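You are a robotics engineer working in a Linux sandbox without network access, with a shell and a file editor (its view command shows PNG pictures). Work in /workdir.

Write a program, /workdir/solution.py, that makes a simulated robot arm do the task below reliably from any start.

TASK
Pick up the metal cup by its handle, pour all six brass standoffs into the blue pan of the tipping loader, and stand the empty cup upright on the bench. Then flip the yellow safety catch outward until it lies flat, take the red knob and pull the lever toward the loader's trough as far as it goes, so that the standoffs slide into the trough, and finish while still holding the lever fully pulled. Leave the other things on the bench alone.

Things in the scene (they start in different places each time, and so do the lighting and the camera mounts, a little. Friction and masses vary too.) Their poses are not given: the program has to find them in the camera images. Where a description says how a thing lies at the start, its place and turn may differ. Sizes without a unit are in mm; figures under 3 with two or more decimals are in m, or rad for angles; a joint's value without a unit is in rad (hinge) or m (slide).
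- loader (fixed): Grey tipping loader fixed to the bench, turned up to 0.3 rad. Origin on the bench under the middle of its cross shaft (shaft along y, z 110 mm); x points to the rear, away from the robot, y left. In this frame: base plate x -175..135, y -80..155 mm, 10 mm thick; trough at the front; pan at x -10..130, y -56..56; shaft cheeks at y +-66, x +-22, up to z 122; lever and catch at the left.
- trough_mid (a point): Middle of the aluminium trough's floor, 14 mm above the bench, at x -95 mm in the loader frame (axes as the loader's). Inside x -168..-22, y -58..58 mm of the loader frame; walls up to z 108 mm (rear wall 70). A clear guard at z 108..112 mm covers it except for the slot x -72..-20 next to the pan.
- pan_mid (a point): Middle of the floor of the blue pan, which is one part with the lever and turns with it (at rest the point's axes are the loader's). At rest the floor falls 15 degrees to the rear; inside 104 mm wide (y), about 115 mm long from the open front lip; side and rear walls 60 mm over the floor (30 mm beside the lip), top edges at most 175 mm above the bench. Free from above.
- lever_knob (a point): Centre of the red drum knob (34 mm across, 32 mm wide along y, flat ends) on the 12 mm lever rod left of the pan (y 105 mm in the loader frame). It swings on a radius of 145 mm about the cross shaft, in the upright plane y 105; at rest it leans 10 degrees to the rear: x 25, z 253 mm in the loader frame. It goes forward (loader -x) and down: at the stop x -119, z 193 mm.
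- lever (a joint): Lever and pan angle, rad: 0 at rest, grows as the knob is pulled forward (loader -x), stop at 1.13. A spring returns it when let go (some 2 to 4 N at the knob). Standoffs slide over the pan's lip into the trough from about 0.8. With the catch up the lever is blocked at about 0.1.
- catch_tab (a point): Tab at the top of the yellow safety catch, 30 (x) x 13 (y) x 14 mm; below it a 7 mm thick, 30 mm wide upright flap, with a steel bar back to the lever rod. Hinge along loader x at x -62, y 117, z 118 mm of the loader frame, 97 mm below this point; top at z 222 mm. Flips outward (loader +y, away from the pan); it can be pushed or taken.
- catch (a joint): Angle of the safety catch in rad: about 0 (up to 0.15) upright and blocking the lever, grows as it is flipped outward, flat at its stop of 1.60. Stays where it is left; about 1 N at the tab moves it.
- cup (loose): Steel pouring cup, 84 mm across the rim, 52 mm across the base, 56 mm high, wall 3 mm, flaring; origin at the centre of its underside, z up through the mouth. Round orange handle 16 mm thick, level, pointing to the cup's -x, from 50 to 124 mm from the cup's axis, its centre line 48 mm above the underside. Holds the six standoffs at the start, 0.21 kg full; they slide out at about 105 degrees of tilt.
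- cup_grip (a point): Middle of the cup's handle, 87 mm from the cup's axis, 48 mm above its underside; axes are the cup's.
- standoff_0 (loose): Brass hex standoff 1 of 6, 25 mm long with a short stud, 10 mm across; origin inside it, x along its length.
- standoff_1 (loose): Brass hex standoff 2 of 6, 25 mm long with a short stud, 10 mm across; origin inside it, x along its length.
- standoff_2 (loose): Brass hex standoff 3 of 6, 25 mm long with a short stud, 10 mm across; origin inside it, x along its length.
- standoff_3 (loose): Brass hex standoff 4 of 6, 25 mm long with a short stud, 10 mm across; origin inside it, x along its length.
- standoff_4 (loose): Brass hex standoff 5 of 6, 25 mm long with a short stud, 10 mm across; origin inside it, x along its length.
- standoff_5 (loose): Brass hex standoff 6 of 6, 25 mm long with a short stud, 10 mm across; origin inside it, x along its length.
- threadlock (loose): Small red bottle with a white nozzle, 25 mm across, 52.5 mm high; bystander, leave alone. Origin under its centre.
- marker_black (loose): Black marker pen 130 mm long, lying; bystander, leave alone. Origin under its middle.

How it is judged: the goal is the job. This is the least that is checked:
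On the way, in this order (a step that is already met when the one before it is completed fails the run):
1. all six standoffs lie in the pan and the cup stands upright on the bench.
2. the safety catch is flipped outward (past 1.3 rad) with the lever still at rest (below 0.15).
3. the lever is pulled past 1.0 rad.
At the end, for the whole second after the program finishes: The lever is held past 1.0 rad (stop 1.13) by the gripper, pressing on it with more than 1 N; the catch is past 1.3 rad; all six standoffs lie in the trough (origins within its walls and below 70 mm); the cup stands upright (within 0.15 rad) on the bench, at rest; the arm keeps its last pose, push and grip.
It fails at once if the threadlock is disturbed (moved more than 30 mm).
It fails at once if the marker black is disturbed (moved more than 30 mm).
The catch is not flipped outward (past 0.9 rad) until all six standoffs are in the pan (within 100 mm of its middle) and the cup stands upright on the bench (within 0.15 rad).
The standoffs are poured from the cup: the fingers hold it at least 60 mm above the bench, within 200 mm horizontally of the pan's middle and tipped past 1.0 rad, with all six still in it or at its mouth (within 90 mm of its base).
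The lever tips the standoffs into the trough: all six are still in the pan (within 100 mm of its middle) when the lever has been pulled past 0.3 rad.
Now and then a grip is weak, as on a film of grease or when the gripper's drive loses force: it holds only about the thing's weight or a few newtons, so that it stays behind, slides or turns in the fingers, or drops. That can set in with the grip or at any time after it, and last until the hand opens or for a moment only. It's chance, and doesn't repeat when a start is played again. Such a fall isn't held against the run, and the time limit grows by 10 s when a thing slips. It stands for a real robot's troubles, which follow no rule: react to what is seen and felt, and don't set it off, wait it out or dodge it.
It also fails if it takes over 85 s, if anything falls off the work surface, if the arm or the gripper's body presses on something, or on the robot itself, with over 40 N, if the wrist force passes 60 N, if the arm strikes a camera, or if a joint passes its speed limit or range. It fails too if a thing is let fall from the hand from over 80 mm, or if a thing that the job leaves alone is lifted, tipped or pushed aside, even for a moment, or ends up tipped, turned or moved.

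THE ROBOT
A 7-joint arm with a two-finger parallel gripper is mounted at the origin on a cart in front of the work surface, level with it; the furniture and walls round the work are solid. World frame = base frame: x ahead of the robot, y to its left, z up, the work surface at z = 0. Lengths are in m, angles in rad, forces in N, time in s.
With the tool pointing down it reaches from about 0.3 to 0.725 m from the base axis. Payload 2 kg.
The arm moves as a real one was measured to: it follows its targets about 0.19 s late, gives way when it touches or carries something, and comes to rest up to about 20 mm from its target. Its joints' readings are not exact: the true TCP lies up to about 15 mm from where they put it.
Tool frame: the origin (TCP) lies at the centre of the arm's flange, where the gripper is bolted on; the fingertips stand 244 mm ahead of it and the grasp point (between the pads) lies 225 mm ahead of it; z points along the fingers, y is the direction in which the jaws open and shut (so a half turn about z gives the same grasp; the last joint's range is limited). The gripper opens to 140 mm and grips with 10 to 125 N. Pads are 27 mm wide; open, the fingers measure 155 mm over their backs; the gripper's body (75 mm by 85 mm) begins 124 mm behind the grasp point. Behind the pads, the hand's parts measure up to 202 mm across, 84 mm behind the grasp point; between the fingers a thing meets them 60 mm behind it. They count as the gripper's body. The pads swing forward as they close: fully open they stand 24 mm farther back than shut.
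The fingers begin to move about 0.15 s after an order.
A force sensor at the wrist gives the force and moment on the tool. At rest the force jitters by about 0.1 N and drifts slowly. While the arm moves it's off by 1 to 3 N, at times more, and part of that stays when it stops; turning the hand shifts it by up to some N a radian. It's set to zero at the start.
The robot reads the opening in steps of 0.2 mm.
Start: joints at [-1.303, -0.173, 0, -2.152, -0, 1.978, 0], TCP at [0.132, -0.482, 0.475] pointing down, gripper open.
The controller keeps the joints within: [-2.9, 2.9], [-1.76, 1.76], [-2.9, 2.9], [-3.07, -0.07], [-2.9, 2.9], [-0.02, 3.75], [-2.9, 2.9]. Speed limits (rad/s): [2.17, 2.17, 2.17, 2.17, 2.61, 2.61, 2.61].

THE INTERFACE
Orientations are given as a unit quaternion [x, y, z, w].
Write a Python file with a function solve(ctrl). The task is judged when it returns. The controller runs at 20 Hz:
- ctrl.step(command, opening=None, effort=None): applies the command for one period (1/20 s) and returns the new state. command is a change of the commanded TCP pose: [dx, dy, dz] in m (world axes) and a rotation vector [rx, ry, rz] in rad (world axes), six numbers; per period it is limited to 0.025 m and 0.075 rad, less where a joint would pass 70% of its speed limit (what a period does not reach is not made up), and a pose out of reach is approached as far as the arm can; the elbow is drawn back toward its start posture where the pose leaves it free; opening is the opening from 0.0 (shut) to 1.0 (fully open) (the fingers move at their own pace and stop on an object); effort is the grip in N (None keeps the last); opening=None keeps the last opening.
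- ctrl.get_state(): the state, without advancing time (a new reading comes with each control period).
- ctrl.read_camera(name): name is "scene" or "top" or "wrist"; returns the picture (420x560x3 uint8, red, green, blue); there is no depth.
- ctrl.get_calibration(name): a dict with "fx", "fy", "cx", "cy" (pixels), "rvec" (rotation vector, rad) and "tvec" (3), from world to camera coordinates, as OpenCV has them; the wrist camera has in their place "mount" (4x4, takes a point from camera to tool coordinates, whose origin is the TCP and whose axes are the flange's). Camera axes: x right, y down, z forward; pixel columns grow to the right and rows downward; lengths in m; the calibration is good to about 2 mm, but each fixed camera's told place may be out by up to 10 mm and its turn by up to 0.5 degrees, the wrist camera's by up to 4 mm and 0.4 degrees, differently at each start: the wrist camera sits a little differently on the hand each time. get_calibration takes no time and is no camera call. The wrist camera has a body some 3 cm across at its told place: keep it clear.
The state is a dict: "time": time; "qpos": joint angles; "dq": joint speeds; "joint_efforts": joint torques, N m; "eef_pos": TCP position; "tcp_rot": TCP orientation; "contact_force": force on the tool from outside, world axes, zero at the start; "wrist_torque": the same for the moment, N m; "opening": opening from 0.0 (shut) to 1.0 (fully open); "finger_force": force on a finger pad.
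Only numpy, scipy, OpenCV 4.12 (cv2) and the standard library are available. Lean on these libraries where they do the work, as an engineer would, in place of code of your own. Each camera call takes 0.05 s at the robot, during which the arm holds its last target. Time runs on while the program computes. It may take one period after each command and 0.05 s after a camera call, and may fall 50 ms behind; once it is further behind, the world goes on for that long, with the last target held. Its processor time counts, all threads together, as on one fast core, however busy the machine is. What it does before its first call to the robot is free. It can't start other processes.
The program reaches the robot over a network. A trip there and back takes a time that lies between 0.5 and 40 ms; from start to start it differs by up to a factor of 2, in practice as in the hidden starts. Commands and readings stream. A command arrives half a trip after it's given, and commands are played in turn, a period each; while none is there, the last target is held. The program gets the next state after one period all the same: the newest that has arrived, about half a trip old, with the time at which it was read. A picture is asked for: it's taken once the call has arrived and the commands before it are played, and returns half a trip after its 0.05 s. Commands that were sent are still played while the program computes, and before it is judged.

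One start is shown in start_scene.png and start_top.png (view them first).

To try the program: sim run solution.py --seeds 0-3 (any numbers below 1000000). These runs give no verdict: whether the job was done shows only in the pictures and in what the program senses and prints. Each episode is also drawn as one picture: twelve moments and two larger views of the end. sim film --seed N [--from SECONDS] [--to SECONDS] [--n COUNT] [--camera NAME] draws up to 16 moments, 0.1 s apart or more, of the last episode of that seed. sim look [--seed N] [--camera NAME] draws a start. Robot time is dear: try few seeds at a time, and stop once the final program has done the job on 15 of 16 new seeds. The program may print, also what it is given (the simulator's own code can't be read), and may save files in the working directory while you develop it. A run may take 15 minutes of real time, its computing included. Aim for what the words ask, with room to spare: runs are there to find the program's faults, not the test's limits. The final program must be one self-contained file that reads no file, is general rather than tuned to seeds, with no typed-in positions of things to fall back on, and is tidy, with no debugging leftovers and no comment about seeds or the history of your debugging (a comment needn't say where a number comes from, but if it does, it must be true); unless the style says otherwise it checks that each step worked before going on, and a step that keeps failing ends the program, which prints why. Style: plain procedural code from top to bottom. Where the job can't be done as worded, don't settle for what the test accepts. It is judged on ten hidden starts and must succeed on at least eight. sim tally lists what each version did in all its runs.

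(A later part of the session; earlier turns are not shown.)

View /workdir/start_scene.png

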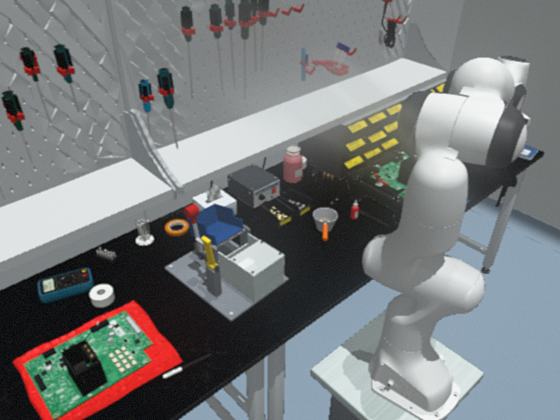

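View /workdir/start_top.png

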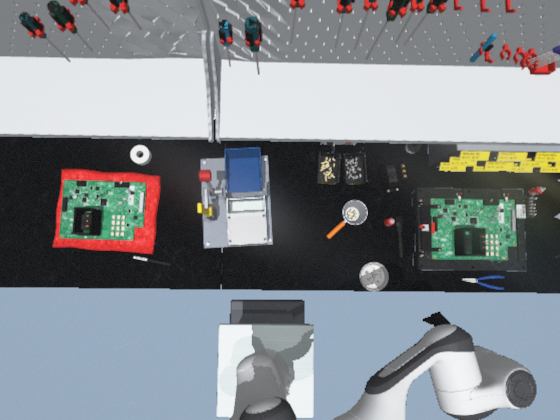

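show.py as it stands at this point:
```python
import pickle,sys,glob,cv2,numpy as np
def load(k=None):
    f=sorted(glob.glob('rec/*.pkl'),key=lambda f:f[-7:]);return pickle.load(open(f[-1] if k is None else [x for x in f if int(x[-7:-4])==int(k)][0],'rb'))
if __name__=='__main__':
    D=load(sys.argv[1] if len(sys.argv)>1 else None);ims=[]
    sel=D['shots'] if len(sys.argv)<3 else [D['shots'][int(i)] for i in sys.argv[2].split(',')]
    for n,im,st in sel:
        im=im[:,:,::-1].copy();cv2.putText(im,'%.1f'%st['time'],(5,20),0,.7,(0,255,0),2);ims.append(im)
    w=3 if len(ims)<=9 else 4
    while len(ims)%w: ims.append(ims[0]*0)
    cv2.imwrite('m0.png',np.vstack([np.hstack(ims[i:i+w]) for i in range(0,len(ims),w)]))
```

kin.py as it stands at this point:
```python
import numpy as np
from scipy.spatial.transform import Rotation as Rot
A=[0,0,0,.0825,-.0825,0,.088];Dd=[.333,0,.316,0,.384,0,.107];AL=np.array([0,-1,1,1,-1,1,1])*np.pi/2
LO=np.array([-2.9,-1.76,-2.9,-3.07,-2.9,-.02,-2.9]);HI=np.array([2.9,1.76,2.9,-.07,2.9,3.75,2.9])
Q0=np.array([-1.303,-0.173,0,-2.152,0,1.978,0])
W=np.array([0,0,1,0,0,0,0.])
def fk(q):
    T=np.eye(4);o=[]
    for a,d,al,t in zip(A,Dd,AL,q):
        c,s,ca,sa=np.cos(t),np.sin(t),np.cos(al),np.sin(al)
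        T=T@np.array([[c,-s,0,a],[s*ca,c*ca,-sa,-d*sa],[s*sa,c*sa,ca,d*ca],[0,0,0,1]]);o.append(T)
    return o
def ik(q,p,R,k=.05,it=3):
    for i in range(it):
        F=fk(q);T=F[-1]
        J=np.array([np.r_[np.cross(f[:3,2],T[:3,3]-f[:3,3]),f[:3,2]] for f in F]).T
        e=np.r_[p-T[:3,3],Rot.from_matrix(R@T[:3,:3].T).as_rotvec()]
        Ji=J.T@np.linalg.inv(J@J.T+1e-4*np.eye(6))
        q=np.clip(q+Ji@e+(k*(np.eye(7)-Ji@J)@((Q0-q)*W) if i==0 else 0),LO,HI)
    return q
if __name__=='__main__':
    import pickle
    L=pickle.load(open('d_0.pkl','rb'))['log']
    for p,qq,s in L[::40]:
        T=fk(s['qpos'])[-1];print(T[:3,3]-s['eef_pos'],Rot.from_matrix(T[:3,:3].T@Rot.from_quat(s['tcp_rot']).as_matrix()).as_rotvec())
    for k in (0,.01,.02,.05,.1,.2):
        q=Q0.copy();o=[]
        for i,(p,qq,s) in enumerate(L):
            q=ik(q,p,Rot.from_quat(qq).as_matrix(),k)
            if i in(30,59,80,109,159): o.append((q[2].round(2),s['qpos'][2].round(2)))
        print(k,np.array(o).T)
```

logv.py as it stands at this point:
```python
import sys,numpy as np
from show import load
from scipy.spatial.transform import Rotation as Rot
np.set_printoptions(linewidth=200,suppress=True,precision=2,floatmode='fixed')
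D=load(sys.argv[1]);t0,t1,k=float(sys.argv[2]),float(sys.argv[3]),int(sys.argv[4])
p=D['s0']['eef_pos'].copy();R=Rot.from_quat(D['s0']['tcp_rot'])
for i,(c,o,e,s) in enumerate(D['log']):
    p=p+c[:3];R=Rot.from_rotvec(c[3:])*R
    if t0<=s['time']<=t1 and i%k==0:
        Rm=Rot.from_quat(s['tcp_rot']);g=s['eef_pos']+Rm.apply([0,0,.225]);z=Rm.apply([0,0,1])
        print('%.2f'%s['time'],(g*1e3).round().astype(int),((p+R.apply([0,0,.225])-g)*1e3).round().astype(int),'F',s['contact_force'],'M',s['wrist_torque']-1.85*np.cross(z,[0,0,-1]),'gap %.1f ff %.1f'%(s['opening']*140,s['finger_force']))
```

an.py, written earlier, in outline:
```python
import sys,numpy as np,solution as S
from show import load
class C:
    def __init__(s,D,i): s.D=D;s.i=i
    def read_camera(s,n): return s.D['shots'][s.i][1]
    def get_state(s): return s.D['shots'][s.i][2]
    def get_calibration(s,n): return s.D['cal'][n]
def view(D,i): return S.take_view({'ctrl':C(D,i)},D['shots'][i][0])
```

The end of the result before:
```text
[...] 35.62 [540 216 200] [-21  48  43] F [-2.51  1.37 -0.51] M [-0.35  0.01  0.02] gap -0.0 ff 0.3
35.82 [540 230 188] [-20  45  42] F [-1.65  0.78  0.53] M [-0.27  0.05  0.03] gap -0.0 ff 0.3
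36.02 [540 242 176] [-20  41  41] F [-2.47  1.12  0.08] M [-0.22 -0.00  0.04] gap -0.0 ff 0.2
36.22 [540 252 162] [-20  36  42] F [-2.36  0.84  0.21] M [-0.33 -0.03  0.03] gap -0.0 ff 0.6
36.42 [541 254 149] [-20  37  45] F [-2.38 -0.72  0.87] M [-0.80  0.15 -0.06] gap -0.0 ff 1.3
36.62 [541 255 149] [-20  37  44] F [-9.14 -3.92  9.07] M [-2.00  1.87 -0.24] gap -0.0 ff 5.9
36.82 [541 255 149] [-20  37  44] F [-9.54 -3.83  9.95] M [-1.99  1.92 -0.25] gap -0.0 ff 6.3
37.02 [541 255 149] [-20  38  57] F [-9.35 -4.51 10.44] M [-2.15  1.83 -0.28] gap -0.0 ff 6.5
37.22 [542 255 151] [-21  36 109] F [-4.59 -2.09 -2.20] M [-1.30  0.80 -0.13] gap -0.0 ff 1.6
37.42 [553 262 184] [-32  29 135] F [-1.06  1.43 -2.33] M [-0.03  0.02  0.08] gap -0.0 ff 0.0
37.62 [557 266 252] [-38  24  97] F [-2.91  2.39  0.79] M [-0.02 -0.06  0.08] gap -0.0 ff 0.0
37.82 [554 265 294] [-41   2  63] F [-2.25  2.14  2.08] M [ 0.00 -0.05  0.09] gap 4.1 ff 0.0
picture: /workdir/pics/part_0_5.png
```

```bash
cd /workdir; cat > dq.py <<'E'
import sys,numpy as np
from show import load
from kin import LO,HI
np.set_printoptions(linewidth=200,suppress=True,precision=2)
for k in sys.argv[1:]:
    D=load(k);L=D['log'];t=np.array([l[3]['time'] for l in L]);Q=np.array([l[3]['qpos'] for l in L]);V=abs(np.array([l[3]['dq'] for l in L]))/[2.17,2.17,2.17,2.17,2.61,2.61,2.61]
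    m=V.max(1);pk=[i for i in range(len(t)) if m[i]>.45 and m[i]==m[max(0,i-10):i+10].max()]
    mg=np.minimum(Q-LO,HI-Q)
    print(k,[(round(float(t[i]),1),int(V[i].argmax())+1,round(float(m[i]),2)) for i in pk],'margin',mg.min(0),t[mg.min(1).argmin()].round(1))
E
python3 dq.py 0 1 2 3 4; python3 logv.py 4 27.5 32 3
```

View /workdir/pics/part_0_5.png

```text
0 [] margin [1.6  1.01 2.52 0.34 1.68 1.1  2.15] 22.7
1 [(22.3, 7, 0.5), (30.3, 4, 0.56), (36.3, 4, 0.61)] margin [1.6  0.92 2.18 0.3  1.54 1.07 1.6 ] 22.6
2 [(34.2, 4, 0.59), (40.1, 4, 0.59)] margin [1.6  0.87 2.28 0.22 1.69 0.63 1.88] 9.1
3 [] margin [1.6  1.   2.35 0.56 1.56 1.   2.23] 9.3
4 [(24.2, 3, 0.7), (27.7, 3, 0.72), (31.9, 2, 0.46)] margin [1.6  0.91 1.56 0.05 1.49 0.36 1.59] 27.5
27.52 [ 423 -159   92] [-20  18  60] F [-3.30  0.95  0.00] M [-0.13  0.11  0.06] gap 103.5 ff 0.0
27.67 [ 424 -151  102] [-21  16  66] F [-3.74  1.46 -0.31] M [-0.10  0.16  0.05] gap 139.1 ff 0.0
27.82 [ 427 -142  112] [-24   8  56] F [-1.81  2.26  0.49] M [ 0.02 -0.01  0.11] gap 140.0 ff 0.0
27.97 [ 428 -141  118] [-25   7  50] F [-2.84  1.86 -0.47] M [-0.06  0.05  0.09] gap 140.0 ff 0.0
28.12 [ 426 -143  118] [-23   9  50] F [-2.98  1.23 -0.89] M [-0.11  0.08  0.06] gap 140.0 ff 0.0
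28.34 [ 425 -144  118] [-29  16  72] F [-2.62  1.42 -0.87] M [-0.09  0.08  0.06] gap 140.0 ff 0.0
28.49 [ 424 -142  119] [-21   9  98] F [-3.17  1.06 -2.75] M [-0.08  0.24  0.05] gap 140.0 ff 0.0
28.64 [ 426 -139  139] [-12  -2 116] F [-3.71  1.29 -1.59] M [-0.00  0.18  0.11] gap 140.0 ff 0.0
28.79 [ 435 -145  175] [-12  -4 122] F [-2.93  1.62 -1.38] M [-0.09  0.13  0.06] gap 140.0 ff 0.0
28.94 [ 446 -151  219] [-18  -1 106] F [-2.46  0.73 -0.16] M [-0.12  0.03  0.06] gap 140.0 ff 0.0
29.09 [ 455 -156  258] [-27   8  77] F [-2.06  1.54  0.93] M [-0.14 -0.08  0.05] gap 140.0 ff 0.0
29.24 [ 457 -157  276] [-27  29  66] F [-2.48  1.29  0.42] M [-0.11 -0.00  0.08] gap 140.0 ff 0.0
29.39 [ 456 -151  282] [-14  57  60] F [-4.06 -0.08 -0.63] M [-0.24  0.20  0.01] gap 140.0 ff 0.0
29.54 [ 463 -129  287] [-7 76 63] F [-3.03 -0.31 -1.02] M [-0.25  0.12  0.00] gap 140.0 ff 0.0
29.69 [474 -90 290] [-4 82 68] F [-2.28  1.30 -0.73] M [-0.16  0.12  0.05] gap 140.0 ff 0.0
29.84 [487 -46 299] [-2 82 68] F [-2.91  1.95 -1.83] M [-0.11  0.10  0.06] gap 140.0 ff 0.0
29.99 [500  -4 311] [-2 79 64] F [-2.23  1.08 -0.04] M [-0.10  0.08  0.08] gap 140.0 ff 0.0
30.14 [511  34 322] [-3 71 58] F [-2.58  1.57  0.09] M [-0.05  0.09  0.10] gap 140.0 ff 0.0
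30.29 [520  65 330] [-7 58 54] F [-1.74  2.81  0.06] M [-0.04  0.09  0.10] gap 140.0 ff 0.0
30.44 [527  86 335] [-13  39  50] F [-2.27  2.45  0.63] M [-0.01  0.09  0.12] gap 140.0 ff 0.0
30.59 [530  95 336] [-17  30  49] F [-2.23  2.12  0.48] M [-0.04  0.10  0.10] gap 140.0 ff 0.0
30.74 [532  97 336] [-18  28  49] F [-1.93  1.56  0.37] M [-0.06  0.11  0.07] gap 140.0 ff 0.0
30.89 [532  97 336] [-18  28  49] F [-2.36  1.52  0.31] M [-0.08  0.12  0.07] gap 140.0 ff 0.0
31.04 [532  97 336] [-18  28  49] F [-2.15  1.64  0.48] M [-0.08  0.11  0.06] gap 140.0 ff 0.0
31.19 [532  97 336] [-18  28  49] F [-2.12  1.75  0.53] M [-0.07  0.11  0.07] gap 140.0 ff 0.0
31.42 [532  97 337] [-17  41  50] F [-2.09  1.51  0.34] M [-0.08  0.12  0.07] gap 140.0 ff 0.0
31.57 [534 102 338] [-12  48  29] F [-2.41  0.47  0.06] M [-0.17  0.06  0.01] gap 123.8 ff 0.0
31.72 [532 114 328] [-2 48 19] F [-3.38  0.93 -0.28] M [-0.13  0.15  0.06] gap 86.4 ff 0.0
31.87 [537 129 308] [ 0 41 31] F [-2.97  1.90 -0.15] M [-0.05  0.14  0.10] gap 49.0 ff 0.0
```

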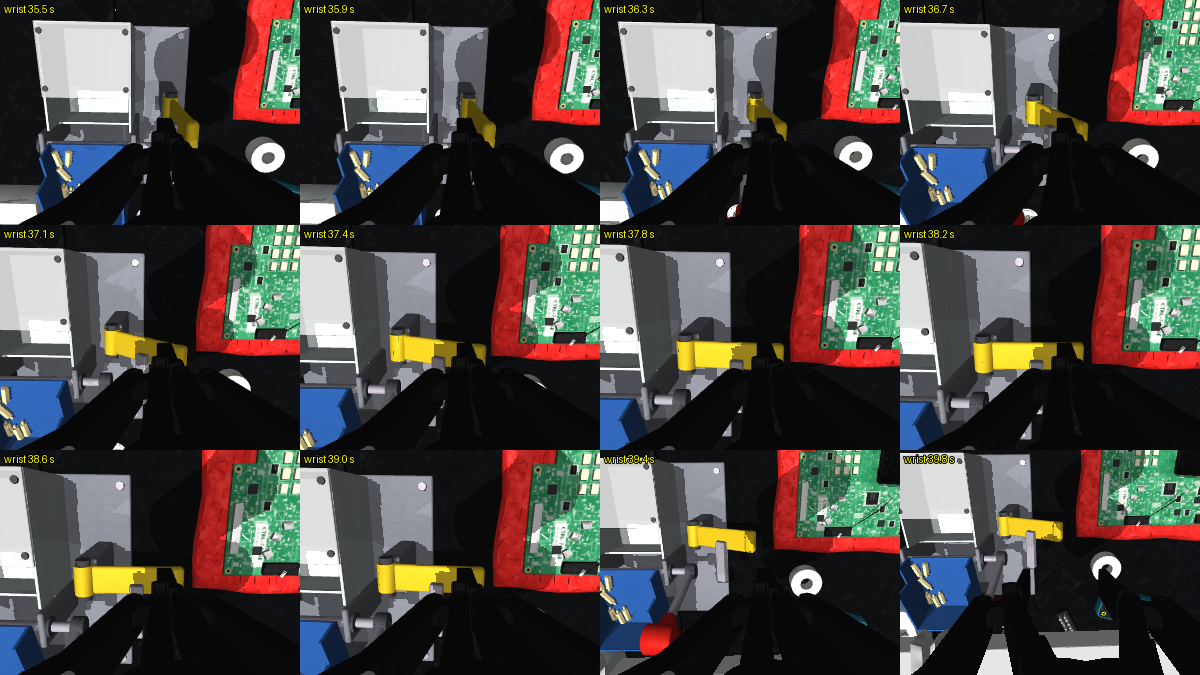

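```bash
cd /workdir; cat > an2.py <<'E'
from an import *
S.HSV_RANGES['orange']=[((7,140,80),(21,255,255)),((21,140,250),(32,255,255))]
for k,i1,i2 in ((0,4,7),(1,5,6),(2,5,6),(3,5,6),(4,5,6)):
  D=load(k);top=view(D,0);L0=S.find_loader(top)
  L,ca,m=S.fit_loader(view(D,1),L0,.05,(.015,.008),1)
  print('run',k,L[:3,3]*1e3,m)
  ih=np.linalg.inv(S.handle_grip(np.eye(4)))
  for i in(i1,i2):
    v=view(D,i);f=lambda p:L@S.shift(*p)
    p,m=S.fit_outlines([v],lambda p:S.loader_parts(f(p),ca)[2:],[0,0,0],[.01,.01,.01],(.025,.008))
    K=np.linalg.inv(f(p))@hand(D['shots'][i][2])@ih
    print('  catch-only',p*1e3,round(m,2),'lip',S.apply(K@S.turn(z=-S.POUR_SIDE),(.042,0,.056))*1e3,round(np.degrees(np.arccos(K[2,2]))))
  for i,(n,_,s) in enumerate(D['shots']):
    if n=='wrist' and .08<s['opening']<.13:
        v=view(D,i);m=S.colour_mask(v,'orange');m[:,:280]=0;m[:,350:]=0;b=S.blobs(m,50)[0];print('   rows',b[:,1].min(),b[:,1].max(),len(b),end='')
  print()
  if k in(2,4):
   for c,o,e,s in D['log'][::2]:
    if .08<s['opening']<.13:
        K=np.linalg.inv(L)@hand(s)@ih;t=np.degrees(np.arccos(K[2,2]))
        if t>75:
            lip=S.apply(K@S.turn(z=-S.POUR_SIDE),(.042,0,.056));des=[np.interp(t,S.POUR_PATH[:,0],S.POUR_PATH[:,i]) for i in(1,2,3)]
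            print('%.1f %.0f'%(s['time'],t),lip*1e3,(lip-des-[min(.055,S.shelf_gap(top,L0)-.032),0,0])*1e3,'%.2f'%s['wrist_torque'][0])
E
python3 an2.py
```

```text
run 0 [549.9  68.2  12.5] 0.41627119103097243
  catch-only [-5.1 -4.  -3.9] 0.27 lip [ 35.    0.7 208. ] 64
  catch-only [-10.    3.2 -14.8] 0.54 lip [ 65.2   2.8 174.2] 122
   rows 168.0 321.0 4706   rows 167.0 321.0 4568   rows 168.0 321.0 4508   rows 167.0 321.0 4716
run 1 [650.9  66.9  10.7] 0.5848578685436223
  catch-only [-1.9 -4.4 -6.9] 0.28 lip [ 16.3 -50.8 269.8] 59
  catch-only [-13.9  -3.8 -12.2] 0.45 lip [ 60.9 -66.7 161.5] 114
   rows 175.0 329.0 4785   rows 176.0 328.0 4775   rows 176.0 329.0 4641   rows 176.0 330.0 4557   rows 175.0 329.0 4817
run 2 [657.  121.8   7.7] 0.5007864533546105
  catch-only [  28.9  114.8 -192.7] 1.61 lip [ -27.3 -120.9  396.4] 65
  catch-only [-14.5  -0.5  -7.5] 0.41 lip [ 42.1   4.9 162.3] 121
   rows 179.0 331.0 4373   rows 179.0 331.0 4386   rows 179.0 331.0 4663   rows 179.0 332.0 4317   rows 179.0 331.0 4376
18.5 75 [  3.5  -8.9 183.3] [-5.4 -5.7 -7.6] -2.38
18.6 78 [  3.9  -9.1 177.7] [-7.4 -6.2 -9.4] -2.49
18.7 81 [  5.7  -8.7 173.4] [-8.1 -6.  -9.7] -2.55
18.8 84 [  8.7  -8.2 169.8] [-7.7 -5.7 -9.2] -2.56
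18.9 87 [ 12.2  -8.2 165.9] [-6.8 -5.9 -8.9] -2.62
19.0 90 [ 15.3  -7.9 161.7] [-6.4 -5.9 -8.7] -2.71
19.1 93 [ 17.7  -6.9 157.8] [ -5.5  -5.6 -10.1] -2.77
19.2 96 [ 19.6  -5.3 154.4] [ -4.8  -4.9 -11.2] -2.83
19.3 99 [ 21.2  -3.5 151.8] [ -4.5  -4.  -11.6] -2.85
19.4 102 [ 22.4  -1.7 150. ] [ -4.4  -3.  -11.2] -2.85
19.5 105 [ 23.4  -0.2 149. ] [ -4.6  -2.2 -10. ] -2.79
19.6 108 [ 24.2   1.1 148.9] [-4.1 -1.9 -9.5] -2.78
19.7 110 [ 24.8   2.  149. ] [-3.8 -1.9 -8.7] -2.66
19.8 113 [ 25.4   2.8 149.4] [-3.5 -1.9 -7.8] -2.60
19.9 115 [ 25.8   3.5 149.3] [-3.3 -2.  -7.4] -2.58
20.0 117 [ 26.2   4.  148.6] [-3.2 -2.  -7.7] -2.61
20.1 118 [ 26.8   4.6 148. ] [-2.8 -2.  -8. ] -2.63
20.2 119 [ 27.8   4.9 148. ] [-1.9 -2.1 -7.7] -2.60
20.3 120 [ 29.1   4.9 148.8] [-0.6 -2.3 -6.7] -2.59
20.4 120 [ 30.1   4.8 150.8] [ 0.3 -2.7 -4.5] -2.56
20.5 121 [ 30.9   4.4 153.6] [ 1.  -3.2 -1.7] -2.53
20.6 121 [ 30.9   4.1 155.6] [ 1.1 -3.6  0.4] -2.49
20.7 121 [ 29.6   4.1 155.9] [-0.3 -3.6  0.7] -2.47
20.9 121 [ 26.8   4.7 154.2] [-3.2 -3.1 -0.9] -2.52
21.0 122 [ 25.8   5.2 153.4] [-4.2 -2.7 -1.7] -2.54
21.1 122 [ 25.1   5.7 153.1] [-4.9 -2.2 -1.9] -2.53
21.2 121 [ 25.7   6.1 152.4] [-4.2 -1.7 -2.7] -2.48
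21.3 121 [ 27.3   6.1 150.8] [-2.5 -1.4 -4.5] -2.62
21.4 119 [ 29.9   5.1 150.3] [ 0.3 -1.8 -5.4] -2.68
21.5 117 [ 33.1   3.4 152.8] [ 3.7 -2.7 -3.5] -2.68
21.6 114 [ 34.7   1.8 157. ] [ 5.6 -3.3  0.1] -2.63
21.7 111 [ 34.3   0.5 161.8] [ 5.6 -3.5  4.1] -2.64
21.8 107 [ 32.3  -0.3 165.9] [ 4.1 -3.   7.4] -2.63
21.9 103 [ 29.6  -0.2 168.8] [ 2.5 -1.6  8.1] -2.61
22.0 99 [ 26.6   0.8 170.7] [1.2 0.5 6.9] -2.58
22.1 94 [ 23.4   2.2 172.8] [-0.3  3.1  5.9] -2.58
22.2 90 [ 19.5   3.6 176.3] [-2.5  5.6  6.4] -2.54
22.3 86 [ 15.3   4.1 181.2] [-3.2  6.4  5.5] -2.43
22.4 82 [ 11.    3.9 186.6] [-4.   6.5  5.4] -2.34
22.5 78 [  6.7   3.5 191.8] [-5.   6.4  5.4] -2.23
run 3 [487.5 161.1  12.2] 0.6972879990627234
  catch-only [-4.9 -3.6 -6.5] 0.51 lip [ 21.3  26.5 235.2] 66
  catch-only [-14.7  -6.1 -11.6] 0.48 lip [ 67.   45.3 194.6] 122
   rows 171.0 326.0 4795   rows 171.0 326.0 4815   rows 171.0 327.0 4618   rows 172.0 327.0 4522   rows 170.0 327.0 4791
run 4 [625.9  60.9  14. ] 0.4627665141921966
  catch-only [-2.6 -5.5 -4.8] 0.4 lip [ 33.1 -21.7 229.2] 59
  catch-only [-11.1  -3.1 -12.8] 0.51 lip [ 66.9 -19.5 163.8] 114
   rows 180.0 331.0 4555   rows 180.0 331.0 4543   rows 180.0 332.0 4379   rows 180.0 333.0 4294   rows 180.0 332.0 4558
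16.8 76 [ 33.5 -30.7 185. ] [ -1.3 -27.6  -4.4] -2.24
16.9 79 [ 37.7 -31.7 180.8] [  0.3 -28.9  -4.5] -2.30
17.0 82 [ 41.6 -32.2 175.7] [  1.6 -29.6  -5.4] -2.39
17.1 85 [ 44.4 -32.4 170.2] [  1.7 -30.   -6.7] -2.47
17.2 88 [ 46.2 -32.9 164.6] [  0.9 -30.7  -8. ] -2.56
17.3 91 [ 47.7 -33.1 159.5] [  0.2 -31.4  -9.6] -2.61
17.4 94 [ 49.1 -32.6 155.3] [  0.5 -31.7 -11.7] -2.68
17.5 97 [ 50.5 -31.2 152. ] [  0.7 -31.  -12.9] -2.66
17.6 100 [ 51.5 -29.3 149.7] [  0.7 -29.8 -13.3] -2.69
17.7 102 [ 52.3 -27.4 148.1] [  0.5 -28.7 -13. ] -2.66
17.8 104 [ 52.8 -26.1 146.9] [  0.  -28.  -12.5] -2.63
17.9 107 [ 53.1 -25.4 145.8] [ -0.1 -27.9 -12.8] -2.58
18.0 108 [ 53.3 -25.  144.8] [ -0.1 -28.2 -13.4] -2.55
18.1 110 [ 53.4 -24.7 143.5] [ -0.2 -28.5 -14.3] -2.57
18.2 111 [ 53.6 -24.4 142.2] [ -0.1 -28.5 -15.3] -2.58
18.3 112 [ 54.3 -24.1 141.6] [  0.4 -28.6 -15.8] -2.59
18.4 112 [ 55.2 -23.7 142.4] [  1.3 -28.4 -14.8] -2.60
18.5 113 [ 56.  -23.2 145.1] [  2.1 -28.  -12. ] -2.56
18.6 113 [ 56.8 -23.  148.4] [  2.8 -27.9  -8.7] -2.53
18.7 114 [ 57.4 -23.1 151. ] [  3.4 -28.2  -6. ] -2.49
18.8 114 [ 56.9 -22.9 151.7] [  2.8 -28.1  -5.2] -2.49
19.0 115 [ 54.6 -22.2 149.5] [  0.5 -27.5  -7.3] -2.56
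19.1 115 [ 54.2 -22.1 147.7] [  0.  -27.5  -9. ] -2.56
19.2 114 [ 54.5 -22.1 145.8] [  0.4 -27.4 -11. ] -2.50
19.3 114 [ 55.4 -21.8 143.5] [  1.3 -26.9 -13.4] -2.59
19.4 113 [ 56.7 -22.2 142. ] [  2.8 -26.9 -15.2] -2.65
19.5 111 [ 59. -24. 144.] [  5.4 -28.  -13.7] -2.66
19.6 108 [ 61.6 -26.6 149.6] [  8.2 -29.7  -8.7] -2.60
19.7 105 [ 62.4 -28.9 156.7] [  9.4 -30.9  -2.3] -2.55
19.8 102 [ 61.  -30.4 163. ] [  9.3 -31.5   1.5] -2.51
19.9 98 [ 58.5 -30.6 168.1] [  8.4 -30.7   3.8] -2.49
20.0 94 [ 56.  -29.4 172.3] [  7.5 -28.4   5. ] -2.44
20.1 90 [ 53.5 -27.4 176.2] [  6.9 -25.3   5.6] -2.38
20.2 85 [ 50.6 -25.3 181.1] [  7.7 -22.9   4.6] -2.32
20.3 81 [ 47.  -23.9 187.5] [  7.6 -21.2   5.4] -2.23
20.4 77 [ 42.9 -23.3 195.1] [  7.1 -20.3   7.4] -2.11
```

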